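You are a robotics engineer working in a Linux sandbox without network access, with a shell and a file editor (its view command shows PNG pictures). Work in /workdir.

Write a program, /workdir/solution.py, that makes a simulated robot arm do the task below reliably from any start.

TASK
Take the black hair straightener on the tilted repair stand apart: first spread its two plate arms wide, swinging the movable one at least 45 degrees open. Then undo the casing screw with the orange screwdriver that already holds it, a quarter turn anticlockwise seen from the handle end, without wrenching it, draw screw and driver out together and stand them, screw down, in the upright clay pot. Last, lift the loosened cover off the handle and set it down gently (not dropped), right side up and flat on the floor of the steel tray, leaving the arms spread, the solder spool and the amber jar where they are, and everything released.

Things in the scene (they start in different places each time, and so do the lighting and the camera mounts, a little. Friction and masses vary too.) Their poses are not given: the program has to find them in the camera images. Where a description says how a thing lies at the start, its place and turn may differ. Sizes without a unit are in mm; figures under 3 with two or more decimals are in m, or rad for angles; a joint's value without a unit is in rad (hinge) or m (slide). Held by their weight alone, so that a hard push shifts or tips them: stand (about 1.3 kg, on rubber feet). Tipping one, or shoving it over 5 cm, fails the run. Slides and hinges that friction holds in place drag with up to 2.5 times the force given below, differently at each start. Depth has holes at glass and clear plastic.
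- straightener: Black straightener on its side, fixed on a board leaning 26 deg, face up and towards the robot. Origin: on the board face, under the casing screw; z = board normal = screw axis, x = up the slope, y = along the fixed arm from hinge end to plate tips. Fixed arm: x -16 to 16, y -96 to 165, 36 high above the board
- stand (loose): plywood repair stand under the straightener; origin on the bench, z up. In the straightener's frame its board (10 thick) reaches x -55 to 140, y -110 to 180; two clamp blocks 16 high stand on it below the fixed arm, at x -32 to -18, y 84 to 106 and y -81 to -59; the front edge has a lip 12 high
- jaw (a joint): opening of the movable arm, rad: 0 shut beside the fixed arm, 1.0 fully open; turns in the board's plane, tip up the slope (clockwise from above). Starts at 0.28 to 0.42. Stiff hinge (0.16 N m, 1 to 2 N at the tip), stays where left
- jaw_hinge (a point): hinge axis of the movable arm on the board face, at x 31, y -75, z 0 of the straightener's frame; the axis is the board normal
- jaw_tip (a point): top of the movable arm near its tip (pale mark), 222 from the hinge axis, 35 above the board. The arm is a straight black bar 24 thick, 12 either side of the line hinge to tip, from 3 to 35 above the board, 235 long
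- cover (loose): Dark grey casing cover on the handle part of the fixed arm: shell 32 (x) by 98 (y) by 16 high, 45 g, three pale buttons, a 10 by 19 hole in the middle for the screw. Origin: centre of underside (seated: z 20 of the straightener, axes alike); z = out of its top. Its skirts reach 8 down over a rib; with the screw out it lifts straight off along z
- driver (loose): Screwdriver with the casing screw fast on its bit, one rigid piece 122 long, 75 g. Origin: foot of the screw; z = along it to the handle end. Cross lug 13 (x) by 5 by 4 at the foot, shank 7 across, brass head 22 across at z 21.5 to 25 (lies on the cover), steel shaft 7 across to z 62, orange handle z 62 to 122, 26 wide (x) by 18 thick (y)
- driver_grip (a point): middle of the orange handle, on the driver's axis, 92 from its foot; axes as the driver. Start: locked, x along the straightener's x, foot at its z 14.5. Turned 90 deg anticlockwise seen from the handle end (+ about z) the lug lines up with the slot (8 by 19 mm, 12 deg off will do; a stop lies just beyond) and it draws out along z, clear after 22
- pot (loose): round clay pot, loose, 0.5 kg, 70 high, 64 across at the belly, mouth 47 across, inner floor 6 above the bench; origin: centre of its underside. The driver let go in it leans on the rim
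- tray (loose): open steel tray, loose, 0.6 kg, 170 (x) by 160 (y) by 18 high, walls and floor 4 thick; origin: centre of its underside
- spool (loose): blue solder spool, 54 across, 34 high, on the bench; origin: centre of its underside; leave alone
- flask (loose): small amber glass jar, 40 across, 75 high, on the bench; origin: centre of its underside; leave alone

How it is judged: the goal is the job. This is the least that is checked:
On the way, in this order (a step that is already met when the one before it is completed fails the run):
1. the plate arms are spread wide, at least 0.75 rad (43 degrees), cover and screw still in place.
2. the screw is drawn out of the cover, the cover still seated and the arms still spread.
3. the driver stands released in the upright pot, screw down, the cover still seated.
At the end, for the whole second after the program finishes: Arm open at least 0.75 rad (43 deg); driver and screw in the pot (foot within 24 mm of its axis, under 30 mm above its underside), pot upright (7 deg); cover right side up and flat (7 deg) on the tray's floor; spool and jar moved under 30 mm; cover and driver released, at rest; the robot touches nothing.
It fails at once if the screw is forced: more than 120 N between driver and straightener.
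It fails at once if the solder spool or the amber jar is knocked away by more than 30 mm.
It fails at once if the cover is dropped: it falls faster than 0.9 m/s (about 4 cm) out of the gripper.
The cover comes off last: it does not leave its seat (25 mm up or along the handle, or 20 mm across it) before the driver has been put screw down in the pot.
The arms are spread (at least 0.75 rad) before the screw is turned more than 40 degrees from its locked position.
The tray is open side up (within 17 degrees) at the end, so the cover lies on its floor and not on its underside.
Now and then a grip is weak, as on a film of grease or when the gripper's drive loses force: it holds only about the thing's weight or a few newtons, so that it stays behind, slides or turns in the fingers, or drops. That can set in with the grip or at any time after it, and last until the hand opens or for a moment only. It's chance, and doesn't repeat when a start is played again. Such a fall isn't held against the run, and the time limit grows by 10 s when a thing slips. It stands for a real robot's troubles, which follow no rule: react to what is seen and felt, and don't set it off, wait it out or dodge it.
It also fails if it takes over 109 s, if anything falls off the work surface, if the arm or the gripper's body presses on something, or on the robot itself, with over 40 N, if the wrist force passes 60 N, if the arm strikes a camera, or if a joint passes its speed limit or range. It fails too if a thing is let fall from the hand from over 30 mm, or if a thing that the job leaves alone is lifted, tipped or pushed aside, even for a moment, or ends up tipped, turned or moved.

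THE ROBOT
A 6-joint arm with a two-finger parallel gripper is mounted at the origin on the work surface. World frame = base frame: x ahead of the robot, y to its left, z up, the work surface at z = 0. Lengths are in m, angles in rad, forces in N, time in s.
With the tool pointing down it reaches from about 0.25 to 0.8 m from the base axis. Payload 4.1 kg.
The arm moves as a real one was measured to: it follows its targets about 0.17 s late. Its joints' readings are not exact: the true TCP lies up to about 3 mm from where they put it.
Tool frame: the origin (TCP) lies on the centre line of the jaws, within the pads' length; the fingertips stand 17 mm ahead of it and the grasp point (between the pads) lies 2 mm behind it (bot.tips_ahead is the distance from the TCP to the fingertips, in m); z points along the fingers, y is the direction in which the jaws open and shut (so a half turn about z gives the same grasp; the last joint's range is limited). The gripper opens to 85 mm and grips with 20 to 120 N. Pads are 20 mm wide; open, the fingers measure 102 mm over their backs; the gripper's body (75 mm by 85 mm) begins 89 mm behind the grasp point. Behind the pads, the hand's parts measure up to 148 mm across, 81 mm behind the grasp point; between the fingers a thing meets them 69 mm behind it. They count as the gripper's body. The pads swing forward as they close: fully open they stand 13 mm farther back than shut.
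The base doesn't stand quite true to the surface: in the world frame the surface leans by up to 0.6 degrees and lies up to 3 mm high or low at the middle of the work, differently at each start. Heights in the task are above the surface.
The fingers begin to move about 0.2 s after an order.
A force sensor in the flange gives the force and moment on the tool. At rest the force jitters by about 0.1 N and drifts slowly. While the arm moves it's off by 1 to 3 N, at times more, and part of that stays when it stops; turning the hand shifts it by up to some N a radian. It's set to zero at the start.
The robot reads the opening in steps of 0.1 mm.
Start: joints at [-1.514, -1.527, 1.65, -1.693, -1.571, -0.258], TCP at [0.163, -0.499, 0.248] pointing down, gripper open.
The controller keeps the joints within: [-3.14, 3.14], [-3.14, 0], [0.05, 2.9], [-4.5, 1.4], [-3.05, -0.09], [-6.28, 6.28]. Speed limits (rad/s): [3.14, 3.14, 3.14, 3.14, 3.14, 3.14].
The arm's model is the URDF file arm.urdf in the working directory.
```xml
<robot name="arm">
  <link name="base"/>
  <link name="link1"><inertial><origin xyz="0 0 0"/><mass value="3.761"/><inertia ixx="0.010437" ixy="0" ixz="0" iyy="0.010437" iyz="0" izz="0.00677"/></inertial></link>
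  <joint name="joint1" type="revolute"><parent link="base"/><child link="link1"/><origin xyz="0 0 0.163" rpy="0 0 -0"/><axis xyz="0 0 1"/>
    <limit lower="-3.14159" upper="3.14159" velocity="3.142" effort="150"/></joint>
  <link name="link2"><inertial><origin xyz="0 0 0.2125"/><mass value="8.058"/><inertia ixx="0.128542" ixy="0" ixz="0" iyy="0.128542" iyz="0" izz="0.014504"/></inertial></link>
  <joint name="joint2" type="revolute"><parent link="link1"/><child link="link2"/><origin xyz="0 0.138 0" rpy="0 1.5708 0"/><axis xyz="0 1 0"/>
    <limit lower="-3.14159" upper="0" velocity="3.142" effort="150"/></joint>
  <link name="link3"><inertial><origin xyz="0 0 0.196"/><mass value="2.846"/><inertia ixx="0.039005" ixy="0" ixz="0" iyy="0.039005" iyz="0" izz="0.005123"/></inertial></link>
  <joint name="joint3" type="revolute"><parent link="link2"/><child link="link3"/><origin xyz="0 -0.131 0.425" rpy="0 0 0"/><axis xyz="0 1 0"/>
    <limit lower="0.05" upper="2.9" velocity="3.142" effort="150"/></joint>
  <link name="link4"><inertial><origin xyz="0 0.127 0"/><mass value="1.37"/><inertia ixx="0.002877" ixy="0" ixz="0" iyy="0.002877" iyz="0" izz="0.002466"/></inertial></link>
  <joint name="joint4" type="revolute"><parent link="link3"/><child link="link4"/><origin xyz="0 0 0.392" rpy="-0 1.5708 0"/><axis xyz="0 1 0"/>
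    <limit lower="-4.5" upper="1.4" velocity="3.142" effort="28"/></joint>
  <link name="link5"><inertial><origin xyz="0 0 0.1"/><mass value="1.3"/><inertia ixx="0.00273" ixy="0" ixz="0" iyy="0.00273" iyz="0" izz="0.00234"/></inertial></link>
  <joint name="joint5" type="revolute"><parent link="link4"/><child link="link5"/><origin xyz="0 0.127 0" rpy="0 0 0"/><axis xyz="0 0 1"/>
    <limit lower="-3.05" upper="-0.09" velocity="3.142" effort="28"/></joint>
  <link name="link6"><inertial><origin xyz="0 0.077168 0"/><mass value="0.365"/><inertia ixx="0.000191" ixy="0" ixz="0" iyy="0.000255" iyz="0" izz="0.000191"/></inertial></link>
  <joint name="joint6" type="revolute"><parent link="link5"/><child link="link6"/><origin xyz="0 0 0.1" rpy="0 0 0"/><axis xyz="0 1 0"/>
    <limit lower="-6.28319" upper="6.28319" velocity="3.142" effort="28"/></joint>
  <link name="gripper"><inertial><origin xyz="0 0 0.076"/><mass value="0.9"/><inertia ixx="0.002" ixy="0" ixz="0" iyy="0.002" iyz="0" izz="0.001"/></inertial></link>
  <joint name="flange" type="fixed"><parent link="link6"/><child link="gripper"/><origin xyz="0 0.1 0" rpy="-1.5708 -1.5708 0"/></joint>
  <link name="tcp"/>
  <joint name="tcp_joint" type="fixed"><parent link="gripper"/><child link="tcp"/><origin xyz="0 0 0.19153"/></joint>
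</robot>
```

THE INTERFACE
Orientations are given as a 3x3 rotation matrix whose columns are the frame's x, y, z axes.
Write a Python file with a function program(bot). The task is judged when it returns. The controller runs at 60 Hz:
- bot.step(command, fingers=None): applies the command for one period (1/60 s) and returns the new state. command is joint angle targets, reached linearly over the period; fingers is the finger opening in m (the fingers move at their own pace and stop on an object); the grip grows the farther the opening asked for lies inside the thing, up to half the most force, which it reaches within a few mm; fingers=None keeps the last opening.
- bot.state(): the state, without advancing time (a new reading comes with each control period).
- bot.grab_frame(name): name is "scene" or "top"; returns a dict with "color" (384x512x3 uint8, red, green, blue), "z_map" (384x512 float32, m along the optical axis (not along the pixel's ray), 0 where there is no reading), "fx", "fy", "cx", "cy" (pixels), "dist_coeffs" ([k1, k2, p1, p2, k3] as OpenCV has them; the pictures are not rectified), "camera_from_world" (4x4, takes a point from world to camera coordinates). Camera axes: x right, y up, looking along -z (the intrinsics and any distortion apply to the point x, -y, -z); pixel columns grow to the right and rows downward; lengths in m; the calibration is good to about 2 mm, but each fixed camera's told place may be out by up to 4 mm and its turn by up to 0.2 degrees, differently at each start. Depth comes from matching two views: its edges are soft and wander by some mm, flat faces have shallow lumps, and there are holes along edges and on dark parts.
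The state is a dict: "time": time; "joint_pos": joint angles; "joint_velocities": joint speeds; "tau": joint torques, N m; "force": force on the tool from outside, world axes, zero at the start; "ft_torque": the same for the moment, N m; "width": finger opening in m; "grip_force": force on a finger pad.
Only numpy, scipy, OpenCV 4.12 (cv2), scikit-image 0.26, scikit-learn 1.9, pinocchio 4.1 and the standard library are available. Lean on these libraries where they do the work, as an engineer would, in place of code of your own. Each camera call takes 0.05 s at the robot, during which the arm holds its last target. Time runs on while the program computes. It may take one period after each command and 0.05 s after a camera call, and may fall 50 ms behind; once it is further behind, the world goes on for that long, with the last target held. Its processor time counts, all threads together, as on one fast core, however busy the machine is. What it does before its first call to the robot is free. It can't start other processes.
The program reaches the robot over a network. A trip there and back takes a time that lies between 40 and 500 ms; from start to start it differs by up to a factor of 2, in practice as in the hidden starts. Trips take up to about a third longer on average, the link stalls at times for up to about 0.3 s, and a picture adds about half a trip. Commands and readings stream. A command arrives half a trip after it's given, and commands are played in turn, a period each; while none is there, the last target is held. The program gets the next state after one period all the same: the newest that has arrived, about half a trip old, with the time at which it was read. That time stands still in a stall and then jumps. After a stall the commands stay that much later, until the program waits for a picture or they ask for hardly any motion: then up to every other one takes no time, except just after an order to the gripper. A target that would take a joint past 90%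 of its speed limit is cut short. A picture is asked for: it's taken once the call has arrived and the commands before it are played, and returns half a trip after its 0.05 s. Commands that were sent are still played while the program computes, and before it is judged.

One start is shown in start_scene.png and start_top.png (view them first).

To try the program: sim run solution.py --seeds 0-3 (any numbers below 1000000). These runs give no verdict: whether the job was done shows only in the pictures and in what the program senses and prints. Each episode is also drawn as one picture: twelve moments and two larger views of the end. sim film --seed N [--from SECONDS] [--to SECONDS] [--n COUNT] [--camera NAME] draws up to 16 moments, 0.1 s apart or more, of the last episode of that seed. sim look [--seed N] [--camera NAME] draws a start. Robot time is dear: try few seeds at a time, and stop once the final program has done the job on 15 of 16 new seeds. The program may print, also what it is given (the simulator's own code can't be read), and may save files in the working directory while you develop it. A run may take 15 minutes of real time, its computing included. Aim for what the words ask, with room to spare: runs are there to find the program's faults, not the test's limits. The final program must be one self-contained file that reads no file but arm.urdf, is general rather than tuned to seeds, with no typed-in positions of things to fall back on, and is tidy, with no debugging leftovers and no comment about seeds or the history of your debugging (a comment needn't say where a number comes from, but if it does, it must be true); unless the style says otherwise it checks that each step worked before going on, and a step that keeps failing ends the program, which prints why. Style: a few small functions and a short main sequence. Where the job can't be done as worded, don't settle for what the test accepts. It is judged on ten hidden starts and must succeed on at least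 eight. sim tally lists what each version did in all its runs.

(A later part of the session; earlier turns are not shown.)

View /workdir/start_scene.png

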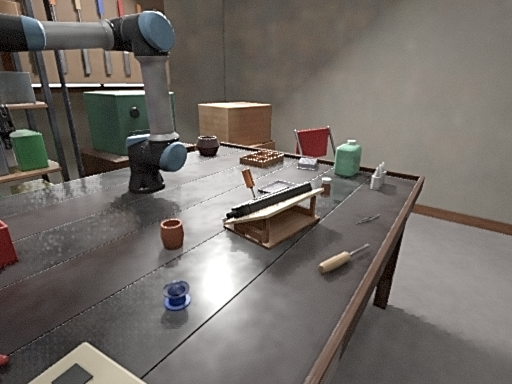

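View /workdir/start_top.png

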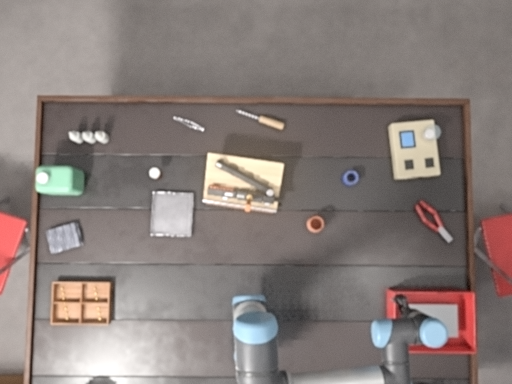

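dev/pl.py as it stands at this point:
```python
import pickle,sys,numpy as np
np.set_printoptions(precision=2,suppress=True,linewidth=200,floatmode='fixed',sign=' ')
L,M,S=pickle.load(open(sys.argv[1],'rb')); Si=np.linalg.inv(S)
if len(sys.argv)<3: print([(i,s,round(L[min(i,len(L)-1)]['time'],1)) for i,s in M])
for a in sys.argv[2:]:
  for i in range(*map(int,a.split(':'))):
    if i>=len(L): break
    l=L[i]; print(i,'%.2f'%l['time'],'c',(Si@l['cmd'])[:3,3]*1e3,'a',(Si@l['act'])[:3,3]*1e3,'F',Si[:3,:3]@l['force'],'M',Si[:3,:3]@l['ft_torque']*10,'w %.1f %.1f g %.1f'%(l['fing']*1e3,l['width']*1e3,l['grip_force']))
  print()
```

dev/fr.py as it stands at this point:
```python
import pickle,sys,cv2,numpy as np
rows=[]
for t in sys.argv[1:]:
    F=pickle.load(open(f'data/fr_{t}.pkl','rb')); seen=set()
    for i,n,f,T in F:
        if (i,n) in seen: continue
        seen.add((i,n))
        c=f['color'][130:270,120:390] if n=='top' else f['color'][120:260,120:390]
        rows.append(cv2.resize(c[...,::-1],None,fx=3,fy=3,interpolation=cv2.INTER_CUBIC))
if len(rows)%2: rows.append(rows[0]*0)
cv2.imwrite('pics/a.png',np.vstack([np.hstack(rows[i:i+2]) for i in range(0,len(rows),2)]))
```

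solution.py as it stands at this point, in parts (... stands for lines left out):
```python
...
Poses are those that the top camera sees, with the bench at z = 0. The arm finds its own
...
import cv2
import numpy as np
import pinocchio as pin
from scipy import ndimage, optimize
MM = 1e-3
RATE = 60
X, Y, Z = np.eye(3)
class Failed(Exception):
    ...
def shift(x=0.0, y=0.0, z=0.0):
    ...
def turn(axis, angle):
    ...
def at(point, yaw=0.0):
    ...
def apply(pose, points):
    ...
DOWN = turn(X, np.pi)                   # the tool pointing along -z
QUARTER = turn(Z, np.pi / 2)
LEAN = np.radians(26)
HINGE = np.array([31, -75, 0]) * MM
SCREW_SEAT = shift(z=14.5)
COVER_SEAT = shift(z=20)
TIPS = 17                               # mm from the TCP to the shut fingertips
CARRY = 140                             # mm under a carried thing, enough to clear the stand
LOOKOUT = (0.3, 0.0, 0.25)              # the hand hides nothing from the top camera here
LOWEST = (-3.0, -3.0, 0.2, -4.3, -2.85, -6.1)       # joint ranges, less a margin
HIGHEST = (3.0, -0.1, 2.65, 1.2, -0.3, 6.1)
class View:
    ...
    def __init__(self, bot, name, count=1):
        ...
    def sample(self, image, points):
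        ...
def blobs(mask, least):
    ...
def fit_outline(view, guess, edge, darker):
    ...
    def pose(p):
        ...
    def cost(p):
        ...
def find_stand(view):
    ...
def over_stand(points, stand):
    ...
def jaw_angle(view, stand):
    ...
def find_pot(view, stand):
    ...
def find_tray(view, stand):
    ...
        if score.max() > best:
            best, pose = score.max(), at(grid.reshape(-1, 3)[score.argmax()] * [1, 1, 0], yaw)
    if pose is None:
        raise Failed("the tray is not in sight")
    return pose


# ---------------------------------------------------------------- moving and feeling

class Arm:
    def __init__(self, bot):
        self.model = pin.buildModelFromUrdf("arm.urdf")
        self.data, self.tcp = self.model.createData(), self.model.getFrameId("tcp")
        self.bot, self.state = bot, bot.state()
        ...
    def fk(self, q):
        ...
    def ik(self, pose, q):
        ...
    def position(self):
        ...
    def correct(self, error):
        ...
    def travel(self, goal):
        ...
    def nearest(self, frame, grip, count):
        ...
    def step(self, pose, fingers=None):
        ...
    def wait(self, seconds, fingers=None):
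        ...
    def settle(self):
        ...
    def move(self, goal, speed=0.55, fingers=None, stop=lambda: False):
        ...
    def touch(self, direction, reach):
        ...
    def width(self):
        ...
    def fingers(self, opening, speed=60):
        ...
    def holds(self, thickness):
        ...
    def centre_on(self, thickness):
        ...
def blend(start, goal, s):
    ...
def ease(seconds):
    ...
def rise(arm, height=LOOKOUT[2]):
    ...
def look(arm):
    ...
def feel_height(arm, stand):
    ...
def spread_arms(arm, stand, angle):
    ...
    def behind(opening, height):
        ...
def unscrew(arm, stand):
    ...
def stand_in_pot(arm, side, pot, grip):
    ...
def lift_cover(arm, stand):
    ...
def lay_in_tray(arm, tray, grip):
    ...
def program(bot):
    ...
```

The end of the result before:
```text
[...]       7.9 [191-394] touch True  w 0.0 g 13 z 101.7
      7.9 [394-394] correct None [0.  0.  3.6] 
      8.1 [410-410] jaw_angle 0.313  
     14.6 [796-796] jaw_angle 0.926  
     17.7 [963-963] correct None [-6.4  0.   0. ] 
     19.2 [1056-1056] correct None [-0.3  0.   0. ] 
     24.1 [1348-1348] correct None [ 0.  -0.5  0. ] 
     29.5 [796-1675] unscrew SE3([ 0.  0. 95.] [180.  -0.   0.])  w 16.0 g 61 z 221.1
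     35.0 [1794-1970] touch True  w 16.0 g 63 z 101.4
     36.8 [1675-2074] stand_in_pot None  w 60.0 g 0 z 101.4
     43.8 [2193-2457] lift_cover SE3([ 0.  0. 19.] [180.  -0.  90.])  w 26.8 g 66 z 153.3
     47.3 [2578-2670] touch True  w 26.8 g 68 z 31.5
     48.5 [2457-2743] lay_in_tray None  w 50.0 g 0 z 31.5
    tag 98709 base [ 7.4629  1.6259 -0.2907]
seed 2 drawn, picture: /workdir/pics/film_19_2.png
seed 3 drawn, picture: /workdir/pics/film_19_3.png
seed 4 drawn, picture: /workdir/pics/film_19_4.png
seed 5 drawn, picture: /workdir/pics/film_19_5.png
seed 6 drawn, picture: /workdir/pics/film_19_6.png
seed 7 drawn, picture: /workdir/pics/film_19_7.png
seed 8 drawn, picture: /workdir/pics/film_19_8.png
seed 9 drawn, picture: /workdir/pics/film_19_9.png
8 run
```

```bash
cd /workdir; python3 - <<'E'
import pickle,numpy as np
for t in [213984,3643,331609,98709,4216,52449]:
    L,M,S=pickle.load(open(f'data/log_{t}.pkl','rb')); print(t,S[:3,3].round(4)); last=(0,0); o=[]
    for i,l in enumerate(L):
        if round(l['fing']*1e3) in(8,22) and l['grip_force']>0 and i>1400 and (abs(l['grip_force']-last[0])>3 or abs(l['width']-last[1])>.0003): last=(l['grip_force'],l['width']); o.append('%d:%.1f/%.0f'%(i,l['width']*1e3,l['grip_force']))
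    print(' '.join(o))
E
python3 dev/pl.py data/log_98709.pkl 2350:2470:8 2620:2720:8 | cut -c1-170;  python3 dev/pl.py data/log_234655.pkl 1440:1560:6 1600:1800:25| cut -c1-170
cat > dev/ends.py <<'E'
import pickle,sys,cv2,numpy as np
rows=[];r2=[]
for t in sys.argv[1:]:
    F=pickle.load(open(f'data/fr_{t}.pkl','rb'))
    f=[x for x in F if x[1]=='top'][-1][2]
    rows.append(cv2.resize(f['color'][120:270,110:400,::-1],None,fx=2.2,fy=2.2,interpolation=cv2.INTER_CUBIC)); cv2.putText(rows[-1],t,(5,20),0,.7,(0,255,0))
    f=[x for x in F if x[1]=='scene'][-1][2]
    r2.append(cv2.resize(f['color'][90:270,140:340,::-1],None,fx=3,fy=3,interpolation=cv2.INTER_CUBIC))
for n,r in(('a',rows),('b',r2)):
    while len(r)%3: r.append(r[0]*0)
    cv2.imwrite(f'pics/{n}.png',np.vstack([np.hstack(r[i:i+3]) for i in range(0,len(r),3)]))
E
python3 dev/ends.py 213984 3643 12568 4216 234655 52449 331609 98709
```

View /workdir/pics/a.png

View /workdir/pics/b.png

```text
213984 [ 0.5795 -0.0531  0.0555]
1438:18.2/2 1440:17.8/4 1496:17.4/15 1497:15.9/62 1512:17.1/29 1513:17.2/23 2085:16.4/66 2497:31.7/5 2498:31.2/12 2499:30.6/20 2500:30.2/27 2501:29.7/34 2502:29.1/41 2503:28.7/48 2504:28.2/55 2545:27.9/59
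3643 [ 0.6072 -0.1124  0.0529]
1401:17.8/6 1468:18.9/0 1469:18.5/1 1470:18.1/1 1471:17.8/4 1525:16.0/61 2418:33.0/0 2419:32.3/0 2420:31.7/5 2421:30.6/20 2422:30.2/27 2423:29.7/34 2424:29.1/41 2426:28.7/49 2427:28.2/56 2429:27.7/60 2433:28.3/55 2434:31.0/17 2435:31.5/8 2817:31.3/12 2826:31.7/11
331609 [0.482  0.1242 0.0523]
1431:17.8/5 1494:18.5/0 1495:16.0/62 1531:17.1/30 1532:17.2/23 1638:17.2/20 2474:32.3/1 2475:31.7/4 2476:31.2/12 2477:30.6/20 2479:29.9/30 2480:29.5/37 2481:29.0/44 2482:28.2/56 2525:27.9/59
98709 [0.5292 0.0581 0.0508]
1401:16.0/61 2355:33.0/0 2356:31.5/8 2357:31.2/13 2358:30.6/20 2359:29.9/30 2360:29.5/37 2361:29.0/45 2362:28.6/52 2363:28.0/58 2370:28.3/55 2371:31.0/17 2372:31.6/7 2373:31.9/3 2421:29.9/23 2422:26.8/66
4216 [0.4832 0.1008 0.0533]
1409:19.2/0 1410:18.6/0 1411:18.2/1 1413:17.8/5 1433:21.4/0 1466:18.5/0 1467:16.4/42 1468:15.9/61 2363:31.7/4 2364:31.2/12 2366:30.5/22 2367:29.9/29 2368:29.5/36 2369:29.0/43 2370:28.4/50 2371:28.0/58 2732:27.7/61
52449 [0.5898 0.0034 0.0537]
1427:17.4/15 1428:15.9/61 2348:33.0/0 2349:32.3/0 2350:31.7/5 2351:30.6/20 2352:30.1/27 2353:29.7/34 2354:29.1/41 2355:28.7/48 2356:28.2/55 2357:27.9/59
2350 41.99 c [ 0.00 -0.00 39.00] a [-0.00  0.02 39.02] F [-0.75 -0.57  1.75] M [ 0.49  7.07 -0.03] w 22.0 34.8 g 0.0
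2358 42.11 c [ 0.00 -0.00 39.00] a [ 0.07 -0.02 39.08] F [-4.44  0.82 15.76] M [ 4.02 19.50 -0.10] w 22.0 30.6 g 20.2
2366 42.25 c [ 0.00 -0.00 39.00] a [ 0.41 -0.09 39.38] F [-0.42 -0.80  6.96] M [-0.30  6.44  0.14] w 22.0 27.9 g 60.7
2374 42.39 c [ 0.00 -0.00 39.00] a [-0.02  0.01 39.02] F [-0.98 -0.78  1.62] M [ 0.37  8.14 -0.01] w 22.0 31.9 g 1.8
2382 42.52 c [ 0.00 -0.00 39.00] a [-0.02  0.02 38.99] F [-0.96 -0.69  1.94] M [ 0.40  7.89 -0.10] w 22.0 31.9 g 2.1
2390 42.66 c [ 0.00 -0.00 39.21] a [-0.02  0.01 38.99] F [-1.07 -0.64  1.86] M [ 0.36  7.90 -0.01] w 22.0 31.9 g 2.5
2398 42.77 c [ 0.00 -0.00 41.64] a [-0.03 -0.00 38.99] F [-0.98 -0.70  1.97] M [ 0.36  7.93 -0.01] w 22.0 31.9 g 2.5
2406 42.92 c [ 0.00 -0.00 46.50] a [-0.08 -0.04 39.23] F [-1.02 -1.18  1.14] M [ 0.29  8.02 -0.05] w 22.0 31.9 g 2.5
2414 43.06 c [  0.00   0.00  51.36] a [-0.10  0.00 41.30] F [-1.15 -0.57  0.16] M [ 0.28  7.77 -0.06] w 22.0 31.9 g 2.5
2422 43.17 c [  0.00   0.00  53.79] a [-0.07  0.02 44.84] F [-0.87 -1.07  0.26] M [ 0.11  7.46 -0.05] w 22.0 26.8 g 66.3
2430 43.32 c [-0.00  0.00 54.57] a [-0.03  0.01 49.70] F [-0.40  0.05  0.82] M [ 0.32  8.01 -0.03] w 22.0 26.8 g 66.5
2438 43.46 c [ 0.00 -0.00 70.94] a [ 0.01 -0.00 52.81] F [-1.35 -0.52  0.51] M [ 0.30  7.92 -0.09] w 22.0 26.8 g 66.5
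2446 43.59 c [   0.00    0.00  100.37] a [-0.19  0.03 55.14] F [-1.59 -0.63 -0.65] M [ 0.32  7.97 -0.06] w 22.0 26.8 g 66.5
2454 43.73 c [  0.00  -0.00 113.82] a [-0.25 -0.02 68.04] F [-1.51  0.01 -0.19] M [ 0.31  8.05  0.03] w 22.0 26.8 g 66.5
2462 43.85 c [ -0.48  -1.42 114.26] a [ 0.26 -0.22 90.00] F [-0.88  0.10  1.24] M [ 0.20  7.91  0.01] w 22.0 26.8 g 66.5

2620 46.49 c [-179.28 -363.96   64.87] a [-178.71 -364.32   65.71] F [-2.33  0.83 11.61] M [ 4.02  3.50 -3.26] w 22.0 26.8 g 66.3
2628 46.62 c [-179.63 -363.96   64.15] a [-178.70 -364.32   65.70] F [-2.10  0.85 11.91] M [ 4.72  4.02 -3.52] w 22.0 26.8 g 66.4
2636 46.75 c [-179.65 -363.96   64.12] a [-178.68 -364.51   65.55] F [  0.71   2.13  19.55] M [ 9.46  7.23 -5.74] w 22.0 26.8 g 67.0
2644 46.87 c [-179.65 -363.96   64.12] a [-178.60 -364.80   65.42] F [  2.48   3.54  26.57] M [14.01 10.33 -8.19] w 22.0 26.8 g 67.6
2652 47.01 c [-179.65 -363.96   64.12] a [-178.55 -364.94   65.37] F [  3.11   4.03  28.73] M [15.32 11.26 -8.70] w 22.0 26.8 g 67.7
2660 47.14 c [-179.56 -363.96   64.29] a [-178.55 -364.96   65.36] F [  3.37   4.37  29.44] M [16.00 11.69 -9.05] w 22.0 26.8 g 67.8
2668 47.28 c [-178.87 -363.96   65.72] a [-178.54 -364.96   65.36] F [  3.40   4.23  29.57] M [16.14 11.80 -9.21] w 22.0 26.8 g 67.8
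2676 47.42 c [-178.86 -363.96   65.73] a [-178.53 -364.92   65.41] F [  2.04   2.11  24.07] M [10.70  8.02 -6.46] w 30.8 26.8 g 67.4
2684 47.56 c [-178.86 -363.96   65.73] a [-178.59 -364.55   65.66] F [-3.05 -2.91  6.53] M [-3.36 -1.46  0.59] w 36.1 26.8 g 66.0
2692 47.67 c [-178.86 -363.96   65.73] a [-178.69 -364.26   65.80] F [-4.42 -2.26  4.91] M [-1.98 -0.70 -0.13] w 41.4 26.8 g 65.8
2700 47.82 c [-178.86 -363.96   65.73] a [-178.89 -363.94   65.69] F [-5.74 -1.83  1.91] M [-0.20 -0.38 -1.06] w 46.7 31.7 g 3.0
2708 47.95 c [-178.86 -363.96   65.73] a [-178.87 -363.96   65.72] F [-5.41 -1.88  2.62] M [-0.31 -0.36 -1.03] w 50.0 37.1 g 0.0
2716 48.08 c [-178.86 -363.96   65.73] a [-178.87 -363.97   65.73] F [-5.59 -1.73  2.49] M [-0.27 -0.39 -1.11] w 50.0 42.4 g 0.0

1440 26.01 c [   0.00    0.00  109.50] a [   0.00    0.01  109.51] F [-5.20 -1.48  0.46] M [-0.52  9.04 -1.16] w 18.9 21.9 g 0.0
1446 26.11 c [   0.00    0.00  109.50] a [ -0.01  -0.01 109.50] F [-5.31 -2.01  0.49] M [-0.66  9.00 -1.12] w 17.7 21.9 g 0.0
1452 26.22 c [   0.00    0.00  109.50] a [  0.00  -0.00 109.50] F [-5.20 -1.67  0.56] M [-0.64  9.02 -1.09] w 17.7 21.9 g 0.0
1458 26.28 c [   0.00    0.00  109.50] a [ -0.00   0.01 109.50] F [-5.21 -1.71  0.52] M [-0.57  9.05 -1.06] w 17.7 21.1 g 0.0
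1464 26.41 c [   0.00    0.00  109.50] a [  0.02  -0.03 109.51] F [-5.08 -1.97  0.72] M [-0.89  8.89 -0.98] w 22.0 20.0 g 0.1
1470 26.49 c [   0.00    1.43  109.50] a [   0.03    1.54  109.53] F [-5.37 -2.40  0.55] M [-1.93  9.70 -0.97] w 22.0 18.5 g 0.5
1476 26.62 c [   0.00    0.17  109.50] a [ -0.02   1.59 109.50] F [-5.69 -1.91  1.04] M [-1.17  9.95 -1.17] w 22.0 17.8 g 5.6
1482 26.72 c [   0.00    0.00  109.50] a [ -0.01   1.58 109.50] F [-5.15 -2.13  1.12] M [-1.22  9.89 -1.12] w 22.0 17.8 g 5.6
1488 26.82 c [   0.00    0.00  109.50] a [ -0.01   1.51 109.50] F [-5.08 -1.75  0.71] M [-0.63  9.14 -1.16] w 22.0 20.3 g 0.0
1494 26.92 c [   0.00    0.00  109.50] a [ -0.00   1.05 109.50] F [-5.37 -1.80  0.57] M [-0.62  9.26 -1.11] w 22.0 21.9 g 0.0
1500 27.02 c [   0.00    0.00  109.50] a [ -0.00   0.40 109.49] F [-5.34 -1.78  0.64] M [-0.80  9.14 -1.19] w 22.0 21.9 g 0.0
1506 27.10 c [   0.00    0.00  109.50] a [ -0.00   0.15 109.50] F [-5.39 -1.75  0.93] M [-0.83  9.26 -1.10] w 22.0 21.9 g 0.0
1512 27.22 c [   0.00    0.00  109.50] a [   0.02    0.05  109.52] F [-5.18 -2.08  0.84] M [-0.81  9.11 -0.95] w 22.0 21.9 g 0.0
1518 27.31 c [   0.00    0.00  109.50] a [   0.00    0.01  109.50] F [-5.11 -2.05  1.12] M [-0.78  9.17 -0.97] w 21.3 21.9 g 0.0
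1524 27.40 c [   0.00    0.00  109.50] a [ -0.01   0.01 109.49] F [-5.28 -1.91  0.79] M [-0.90  9.12 -1.12] w 19.3 21.9 g 0.0
1530 27.52 c [   0.00    0.00  109.50] a [   0.00    0.00  109.50] F [-5.16 -1.99  0.84] M [-0.79  9.09 -1.08] w 17.7 21.9 g 0.0
1536 27.62 c [   0.00    0.00  109.50] a [  0.01  -0.01 109.50] F [-5.01 -2.09  0.92] M [-0.78  9.21 -1.00] w 17.7 21.9 g 0.0
1542 27.69 c [   0.00    0.00  109.50] a [ -0.00   0.00 109.50] F [-5.34 -2.11  0.89] M [-0.75  9.11 -1.03] w 17.7 21.3 g 0.0
1548 27.81 c [   0.00    0.00  109.50] a [   0.02    0.02  109.51] F [-5.21 -1.49  1.37] M [ 0.85  9.31 -1.13] w 22.0 18.9 g 0.2
1554 27.89 c [   0.00    0.00  109.50] a [ -0.01   0.04 109.50] F [-5.36 -1.88  1.63] M [-0.01  9.78 -1.03] w 22.0 17.8 g 5.5

1600 28.68 c [   0.00    0.00  109.52] a [ -0.01  -0.01 109.50] F [-5.28 -2.03  0.37] M [-0.72  9.11 -1.12] w 8.0 21.9 g 0.0
1625 29.10 c [   0.00    0.00  110.10] a [ -0.04   0.05 109.84] F [-5.19 -1.89 -1.78] M [ 0.44  8.47 -1.01] w 8.0 16.0 g 60.5
1650 29.51 c [   0.00    0.00  110.10] a [ -0.15   0.03 109.95] F [-4.72 -1.87 -3.01] M [ 0.18  6.38 -1.05] w 8.0 16.0 g 60.3
1675 29.93 c [   0.00    0.00  110.10] a [ -0.18   0.03 109.94] F [-6.32 -2.20 -2.53] M [-0.60  8.35 -1.93] w 8.0 16.0 g 60.3
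1700 30.34 c [   0.00    0.00  110.10] a [ -0.17   0.02 109.98] F [-6.28 -7.66  1.02] M [-2.49 10.38 -3.17] w 8.0 16.0 g 60.4
1725 30.73 c [   0.00    0.00  110.10] a [ -0.11   0.01 110.03] F [-4.94 -9.31 -0.57] M [-2.85  9.68 -3.62] w 8.0 16.0 g 60.6
1750 31.18 c [   0.00    0.00  110.37] a [ -0.11   0.01 110.03] F [-5.10 -9.75  0.75] M [-3.01  9.74 -3.76] w 8.0 16.0 g 60.6
1775 31.60 c [   0.00    0.00  114.90] a [ -0.12   0.00 110.84] F [-5.85 -9.92 -0.15] M [-2.97  9.89 -3.97] w 8.0 16.0 g 60.6
```

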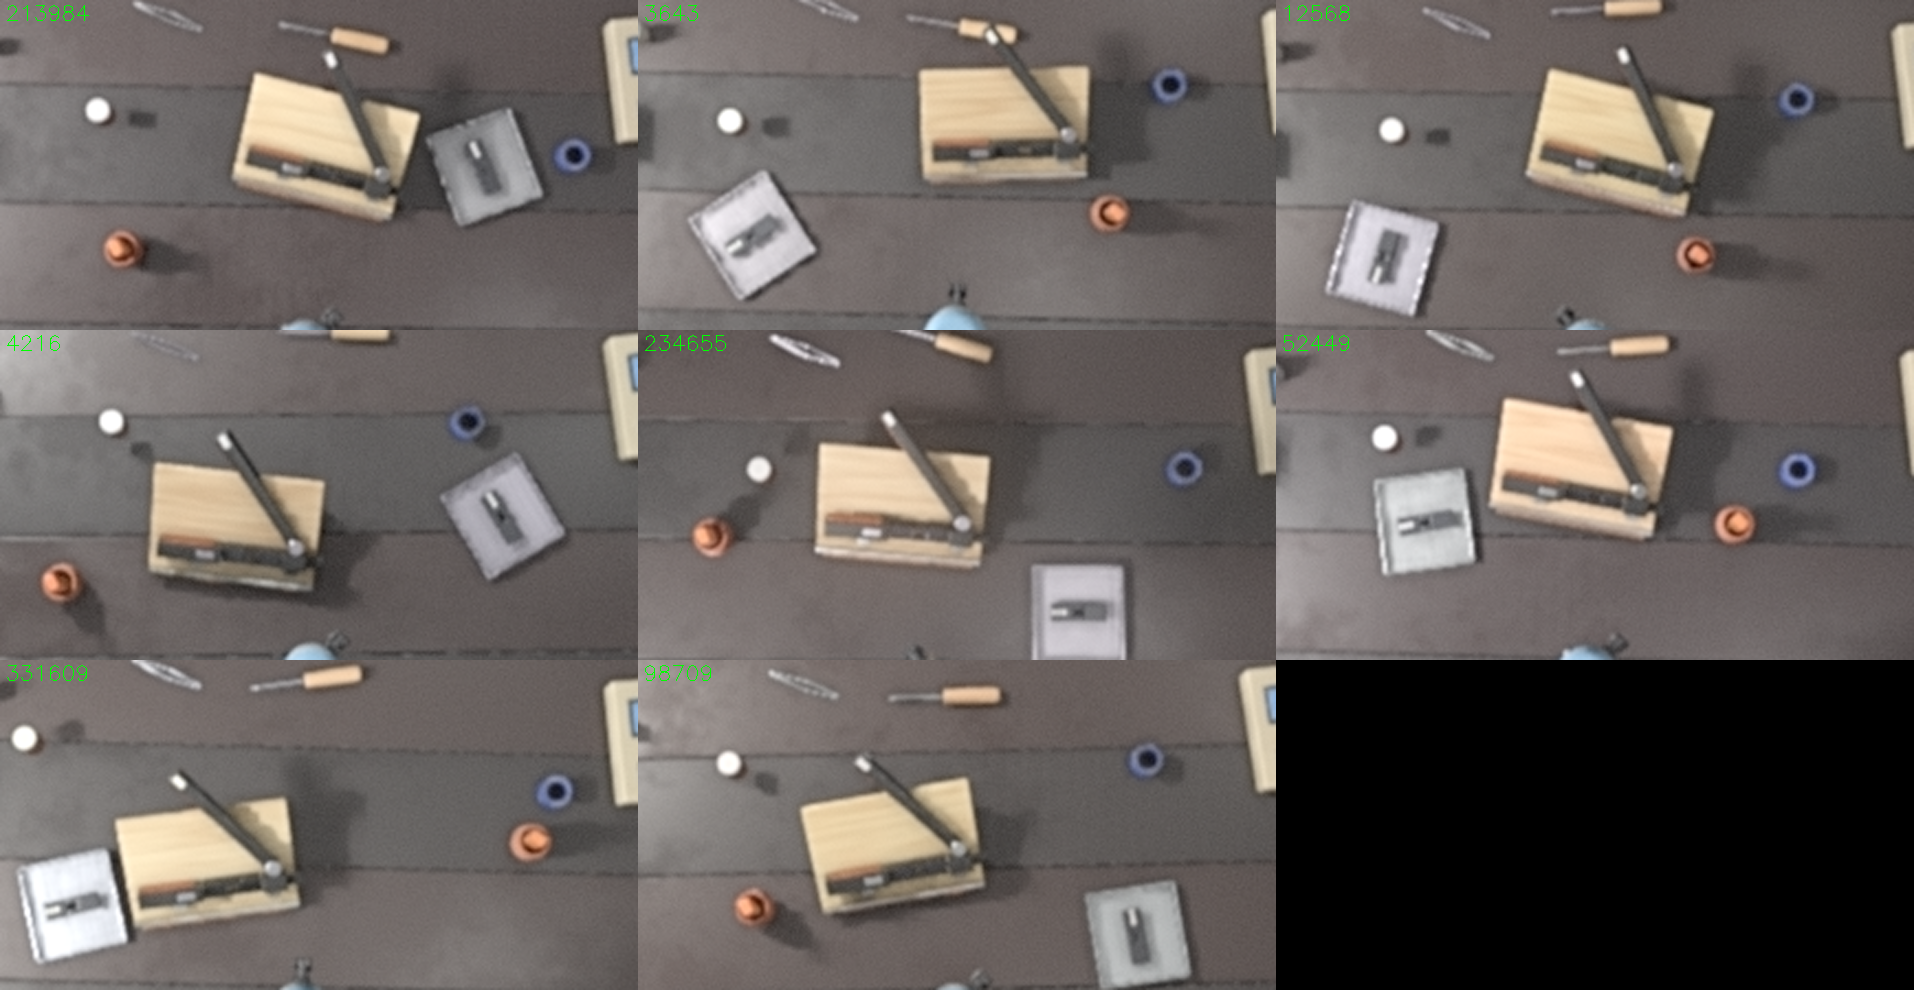

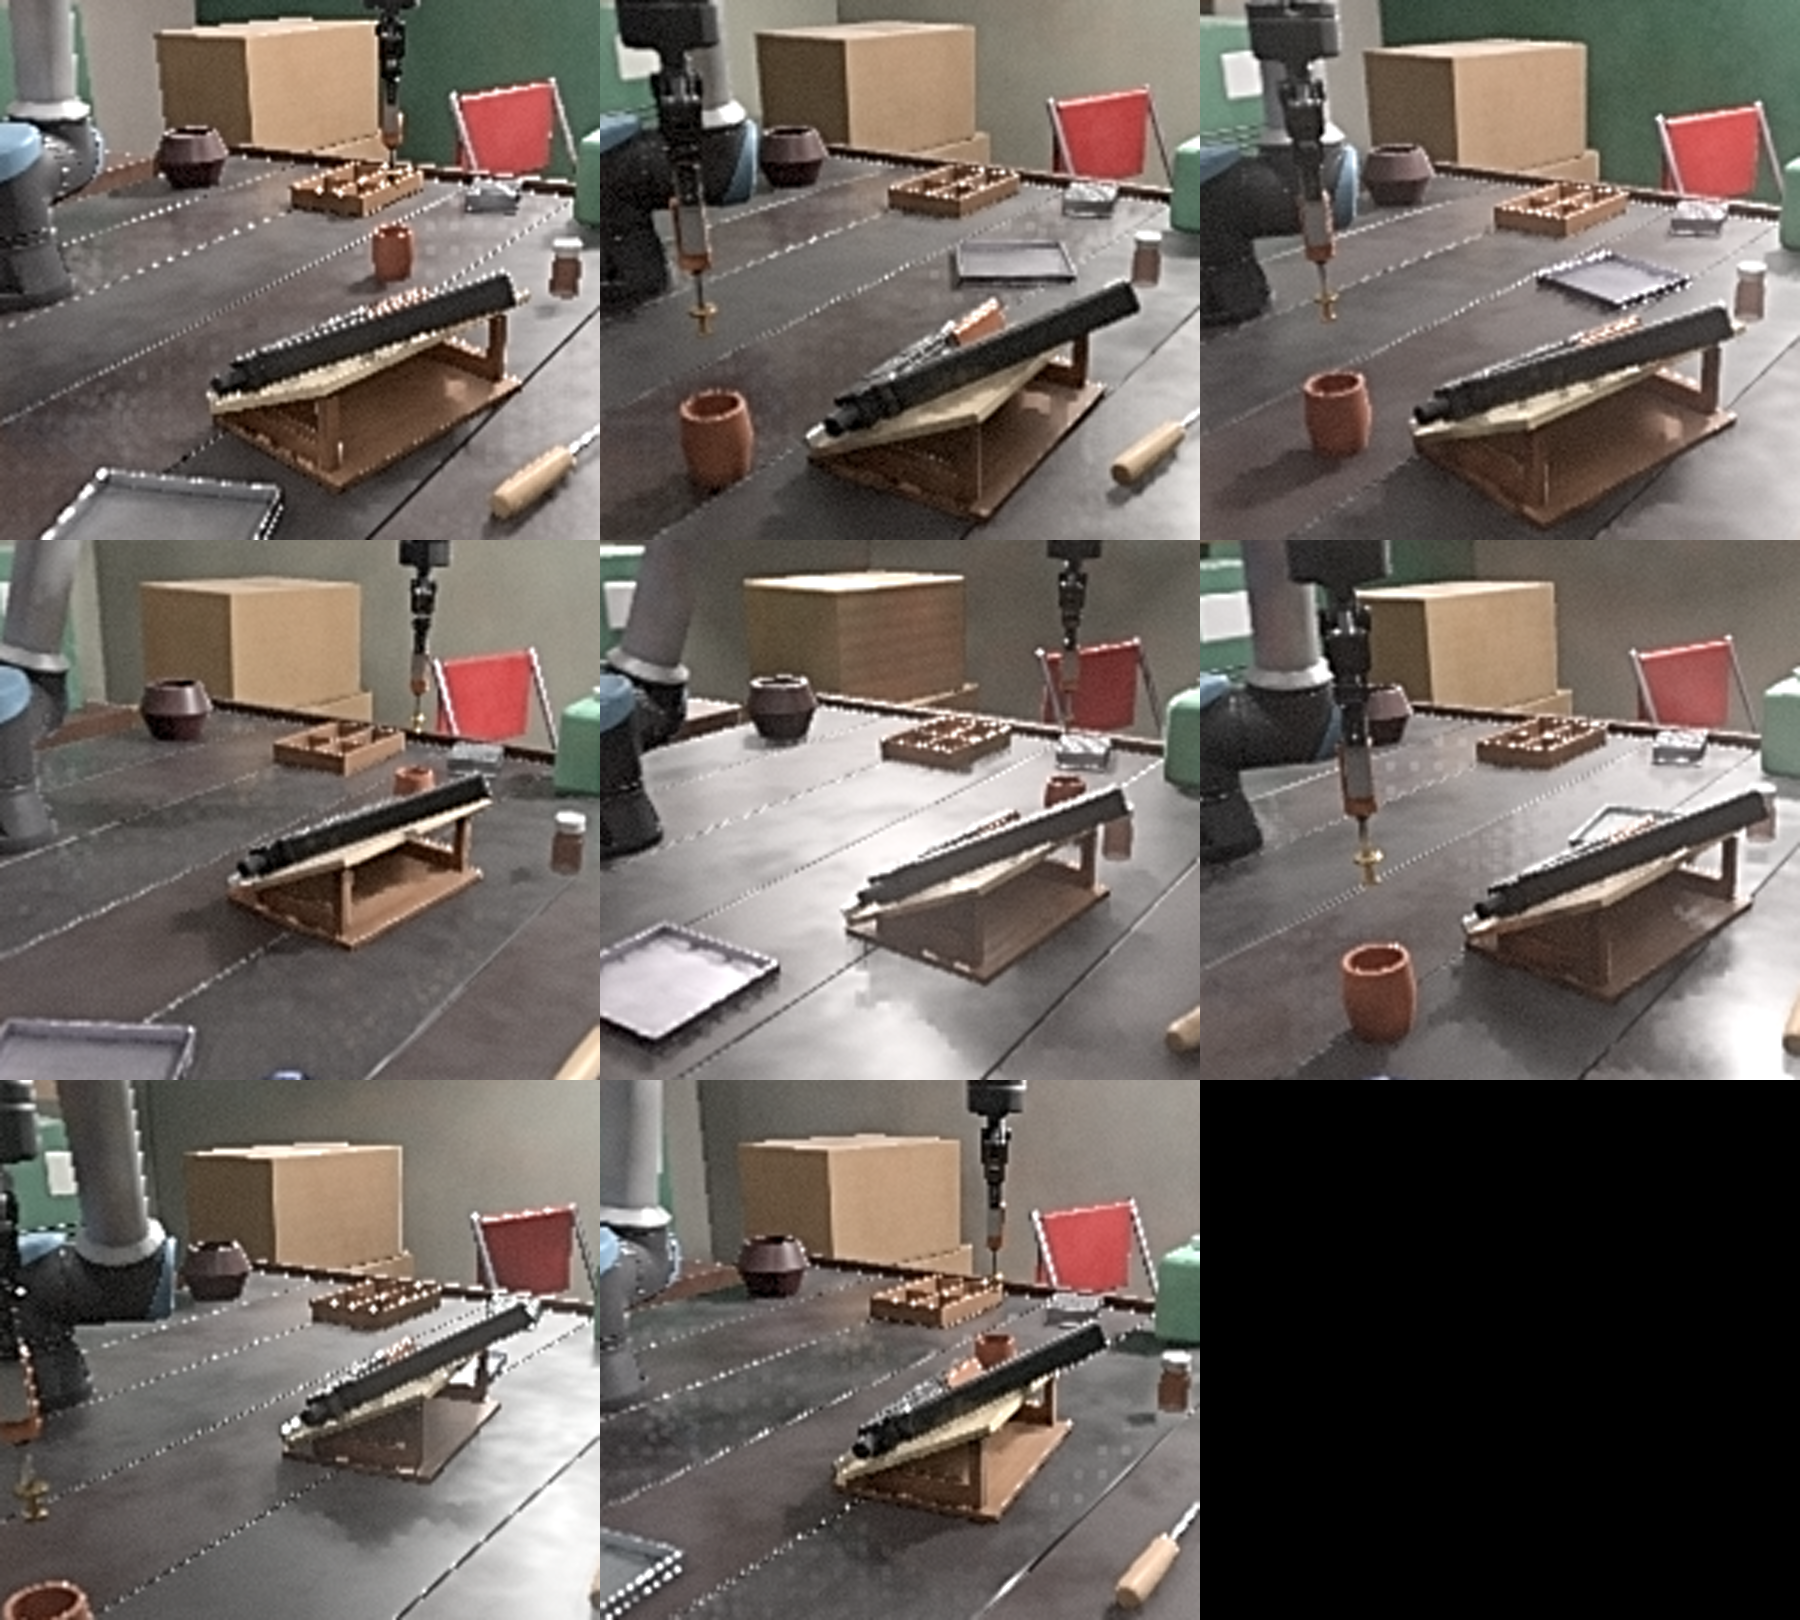

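```bash
cd /workdir; python3 - <<'E'
s=open('solution.py').read()
def rep(a,b):
    global s
    assert a in s,a
    s=s.replace(a,b)
def between(a,b,new):
    global s
    i=s.index(a); j=s.index(b,i) if b else len(s); s=s[:i]+new+s[j:]

rep("# ---------------------------------------------------------------- moving",'''def orange(view):
    return (view.hue > 8) & (view.hue < 33) & (view.sat > 0.4)


def change(view, before):
    """How surely each pixel differs from an earlier picture, from 0 to 1."""
    gain = np.median(view.val[::4, ::4] / (before.val[::4, ::4] + 1e-3))
    return np.clip((abs(view.rgb - gain * before.rgb).max(axis=2) - 0.03) / 0.06, 0, 1)


def best_match(view, centres, marks):
    """The level pose, at one of the centres, that scores most. A mark is (image, its points in mm, weight)."""
    yaws = np.radians(np.arange(0, 360, 5))
    score = np.array([sum(weight * view.sample(image, centres[:, None] + apply(turn(Z, yaw), points * MM)).mean(axis=1)
                          for image, points, weight in marks) for yaw in yaws])
    i, j = np.unravel_index(score.argmax(), score.shape)
    return at(centres[j], yaws[i])


def find_driver(view, before):
    """The middle of the handle, which has moved since `before`; if the driver lies, x points to its foot."""
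    moved = change(view, before)
    found = blobs(orange(view) & (moved > 0.9) & view.in_reach, 12)
    if not found:
        raise Failed("the driver is not in sight")
    return best_match(view, view.points[found[0]].mean(axis=0, keepdims=True),
                      [(found[0] * view.sat, np.linspace(-30 * X, 30 * X, 12), 2),
                       (moved, np.linspace(35 * X, 88 * X, 12), 1)])


def shows_buttons(view, cover):
    buttons, plain = view.sample(view.val, apply(cover, np.array([BUTTONS, BUTTONS * [1, -1, 1]]) * MM))
    return buttons.mean() > 1.25 * plain.mean()


def find_cover(view, before, stand):
    """Pose of the cover where it lies right side up, off the stand."""
    moved = change(view, before)
    found = blobs((moved > 0.5) & view.in_reach & (view.height < 0.035) & ~over_stand(view.points, stand), 25)
    if found:
        shell = np.mgrid[-12:13:12, -44:45:22, 16:17].reshape(3, -1).T
        cover = best_match(view, view.points[found[0]][:600:2] * [1, 1, 0],
                           [(moved, shell, 1), (view.val, BUTTONS, 1), (view.val, shell, -3)])
        if shows_buttons(view, cover):
            return cover
    raise Failed("the cover is not seen right side up in the tray or on the bench")


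def find_foot(view, before, stand, driver):
    """Where the foot of the held driver hangs, seen from the side. `driver` is its pose had it not slipped."""
    def across_sight(point):
        sight = point - view.camera.translation
        return at(point, np.arctan2(sight[1], sight[0]))

    # The handle at its start, which both cameras saw, tells how this camera is offset.
    handle = (stand * SCREW_SEAT * shift(z=92)).translation
    window = apply(across_sight(handle), np.mgrid[0:1, -36:37:2, -44:45:2].reshape(3, -1).T * MM)
    near = ~(np.linalg.norm(before.points - handle, axis=2) > 0.12)
    seen = before.sample(1.0 * (orange(before) & near), window)
    offset = np.average(window, axis=0, weights=seen + 1e-6) - handle
    tilt, length = np.meshgrid(np.radians(np.arange(-30, 31)), np.arange(40, 150, 2) * MM, indexing="ij")
    fan = apply(across_sight((driver * DRIVER_GRIP).translation),
                np.dstack([0 * tilt, length * np.sin(tilt), -length * np.cos(tilt)]))
    score = np.cumsum(view.sample(change(view, before), fan + offset) - 0.5, axis=1)
    return fan.reshape(-1, 3)[score.argmax()]


# ---------------------------------------------------------------- moving''')
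rep("TIPS = 17",'''BUTTONS = np.linspace([0, 24, 16], [0, 38, 16], 4)      # mm, on the cover
DRIVER_GRIP = shift(z=95) * DOWN        # the tool's pose on the driver
COVER_GRIP = shift(z=19) * QUARTER * DOWN
TIPS = 17''')
open('solution.py','w').write(s)
E
cat > dev/v4.py <<'E'
import sys,glob,pickle,time; sys.path.insert(0,'.')
from solution import *
np.set_printoptions(precision=2,suppress=True,linewidth=200)
cv2.setNumThreads(1)
class B:
    def __init__(s,fs): s.fs=list(fs)
    def grab_frame(s,n): return s.fs.pop(0)[2]
V=lambda fs:View(B(fs),'',len(fs))
ims=[]
for p in sorted(glob.glob('data/fr_*.pkl')):
    F=pickle.load(open(p,'rb')); top=[x for x in F if x[1]=='top']; sc=[x for x in F if x[1]=='scene']
    a,b,c=V(top[:2]),V(top[-4:-2]),V(top[-2:]); S=find_stand(a); P=find_pot(a,S); T=find_tray(a,S)
    d=find_driver(b,a); t=time.process_time(); C=find_cover(c,b,S); t=time.process_time()-t
    m=blobs(orange(b)&(change(b,a)>.9)&b.in_reach,1)
    r=lambda v,C:np.divide(*v.sample(v.val, apply(C, np.array([BUTTONS, BUTTONS * [1, -1, 1]]) * MM)).mean(1))
    print(p,'drv',(d.translation-P.translation)*1e3,[int(x.sum()) for x in m[:3]],'hsv %.0f %.2f %.2f'%tuple(np.median(k[m[0]]) for k in(b.hue,b.sat,b.val)),'cov',T.actInv(C).translation*1e3,round(np.degrees(pin.rpy.matrixToRpy(T.actInv(C).rotation)[2])),'btn %.2f seat %.2f empty %.2f t %.2f'%(r(c,C),r(b,S*COVER_SEAT),r(c,S*COVER_SEAT),t),end=' ')
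    if sc[0][0]==0:
        D=pin.SE3(sc[1][3])*DRIVER_GRIP.inverse(); s0,s1=V(sc[:1]),V(sc[1:2]); print('foot',(find_foot(s1,s0,S,D)-D.translation)*1e3)
        ims.append(cv2.resize((change(s1,s0)[90:270,120:340]*255).astype('u1'),None,fx=2,fy=2))
    else: print()
cv2.imwrite('pics/a.png',np.vstack([np.hstack(ims[:4]),np.hstack(ims[4:8])]))
E
python3 dev/v4.py
```

View /workdir/pics/a.png

```text
data/fr_12568.pkl drv [-6.97 -2.69 73.87] [38, 7, 7] hsv 17 0.50 0.64 cov [-3.65  2.73  0.  ] -5 btn 1.83 seat 2.30 empty 1.00 t 0.39 foot [3.14 3.78 1.13]
data/fr_149281.pkl drv [ 0.91 -4.03 79.58] [54, 17, 11] hsv 19 0.45 0.87 cov [-3.43  9.05  0.  ] -96 btn 1.68 seat 2.12 empty 0.97 t 0.30 
data/fr_213984.pkl drv [ 1.82 -1.6  97.63] [53, 34, 3] hsv 20 0.48 0.78 cov [3.67 2.36 0.  ] -89 btn 2.23 seat 2.78 empty 1.27 t 0.33 foot [3.96 2.36 7.12]
data/fr_234655.pkl drv [ 1.17 -0.16 95.54] [47, 24, 6] hsv 19 0.46 0.86 cov [-1.09 -5.92  0.  ] 0 btn 1.61 seat 1.80 empty 1.05 t 0.29 foot [8.53 3.96 5.49]
data/fr_331609.pkl drv [ 0.03 -1.48 81.9 ] [85, 4, 1] hsv 21 0.48 0.82 cov [ 1.11 -0.17  0.  ] 0 btn 1.78 seat 2.08 empty 0.95 t 0.28 foot [ 3.52  5.69 -0.77]
data/fr_3643.pkl drv [-2.86  2.69 77.91] [61, 7, 3] hsv 20 0.48 0.76 cov [-5.48 -2.48  0.  ] -6 btn 1.66 seat 2.21 empty 0.99 t 0.34 foot [4.15 5.08 1.23]
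data/fr_4216.pkl drv [-3.97 -0.67 95.15] [61, 14, 2] hsv 18 0.50 0.79 cov [-3.54  6.41  0.  ] -95 btn 2.09 seat 2.32 empty 0.99 t 0.27 foot [ 4.83  2.51 -8.86]
data/fr_52449.pkl drv [ 0.3  -2.24 76.4 ] [82, 1, 1] hsv 20 0.49 0.79 cov [-2.02 -2.55  0.  ] -2 btn 1.81 seat 2.14 empty 1.02 t 0.25 foot [ 2.43  2.41 -2.94]
data/fr_81000.pkl drv [-0.81 -5.39 62.88] [68, 2, 2] hsv 20 0.49 0.55 cov [-2.73 -0.91  0.  ] -90 btn 1.80 seat 2.09 empty 1.02 t 0.33 
data/fr_98709.pkl drv [-5.75 -3.47 77.53] [84, 8, 2] hsv 20 0.49 0.65 cov [-6.79  1.28  0.  ] -89 btn 1.97 seat 2.24 empty 0.99 t 0.33 foot [ 1.52  0.85 -4.98]
```

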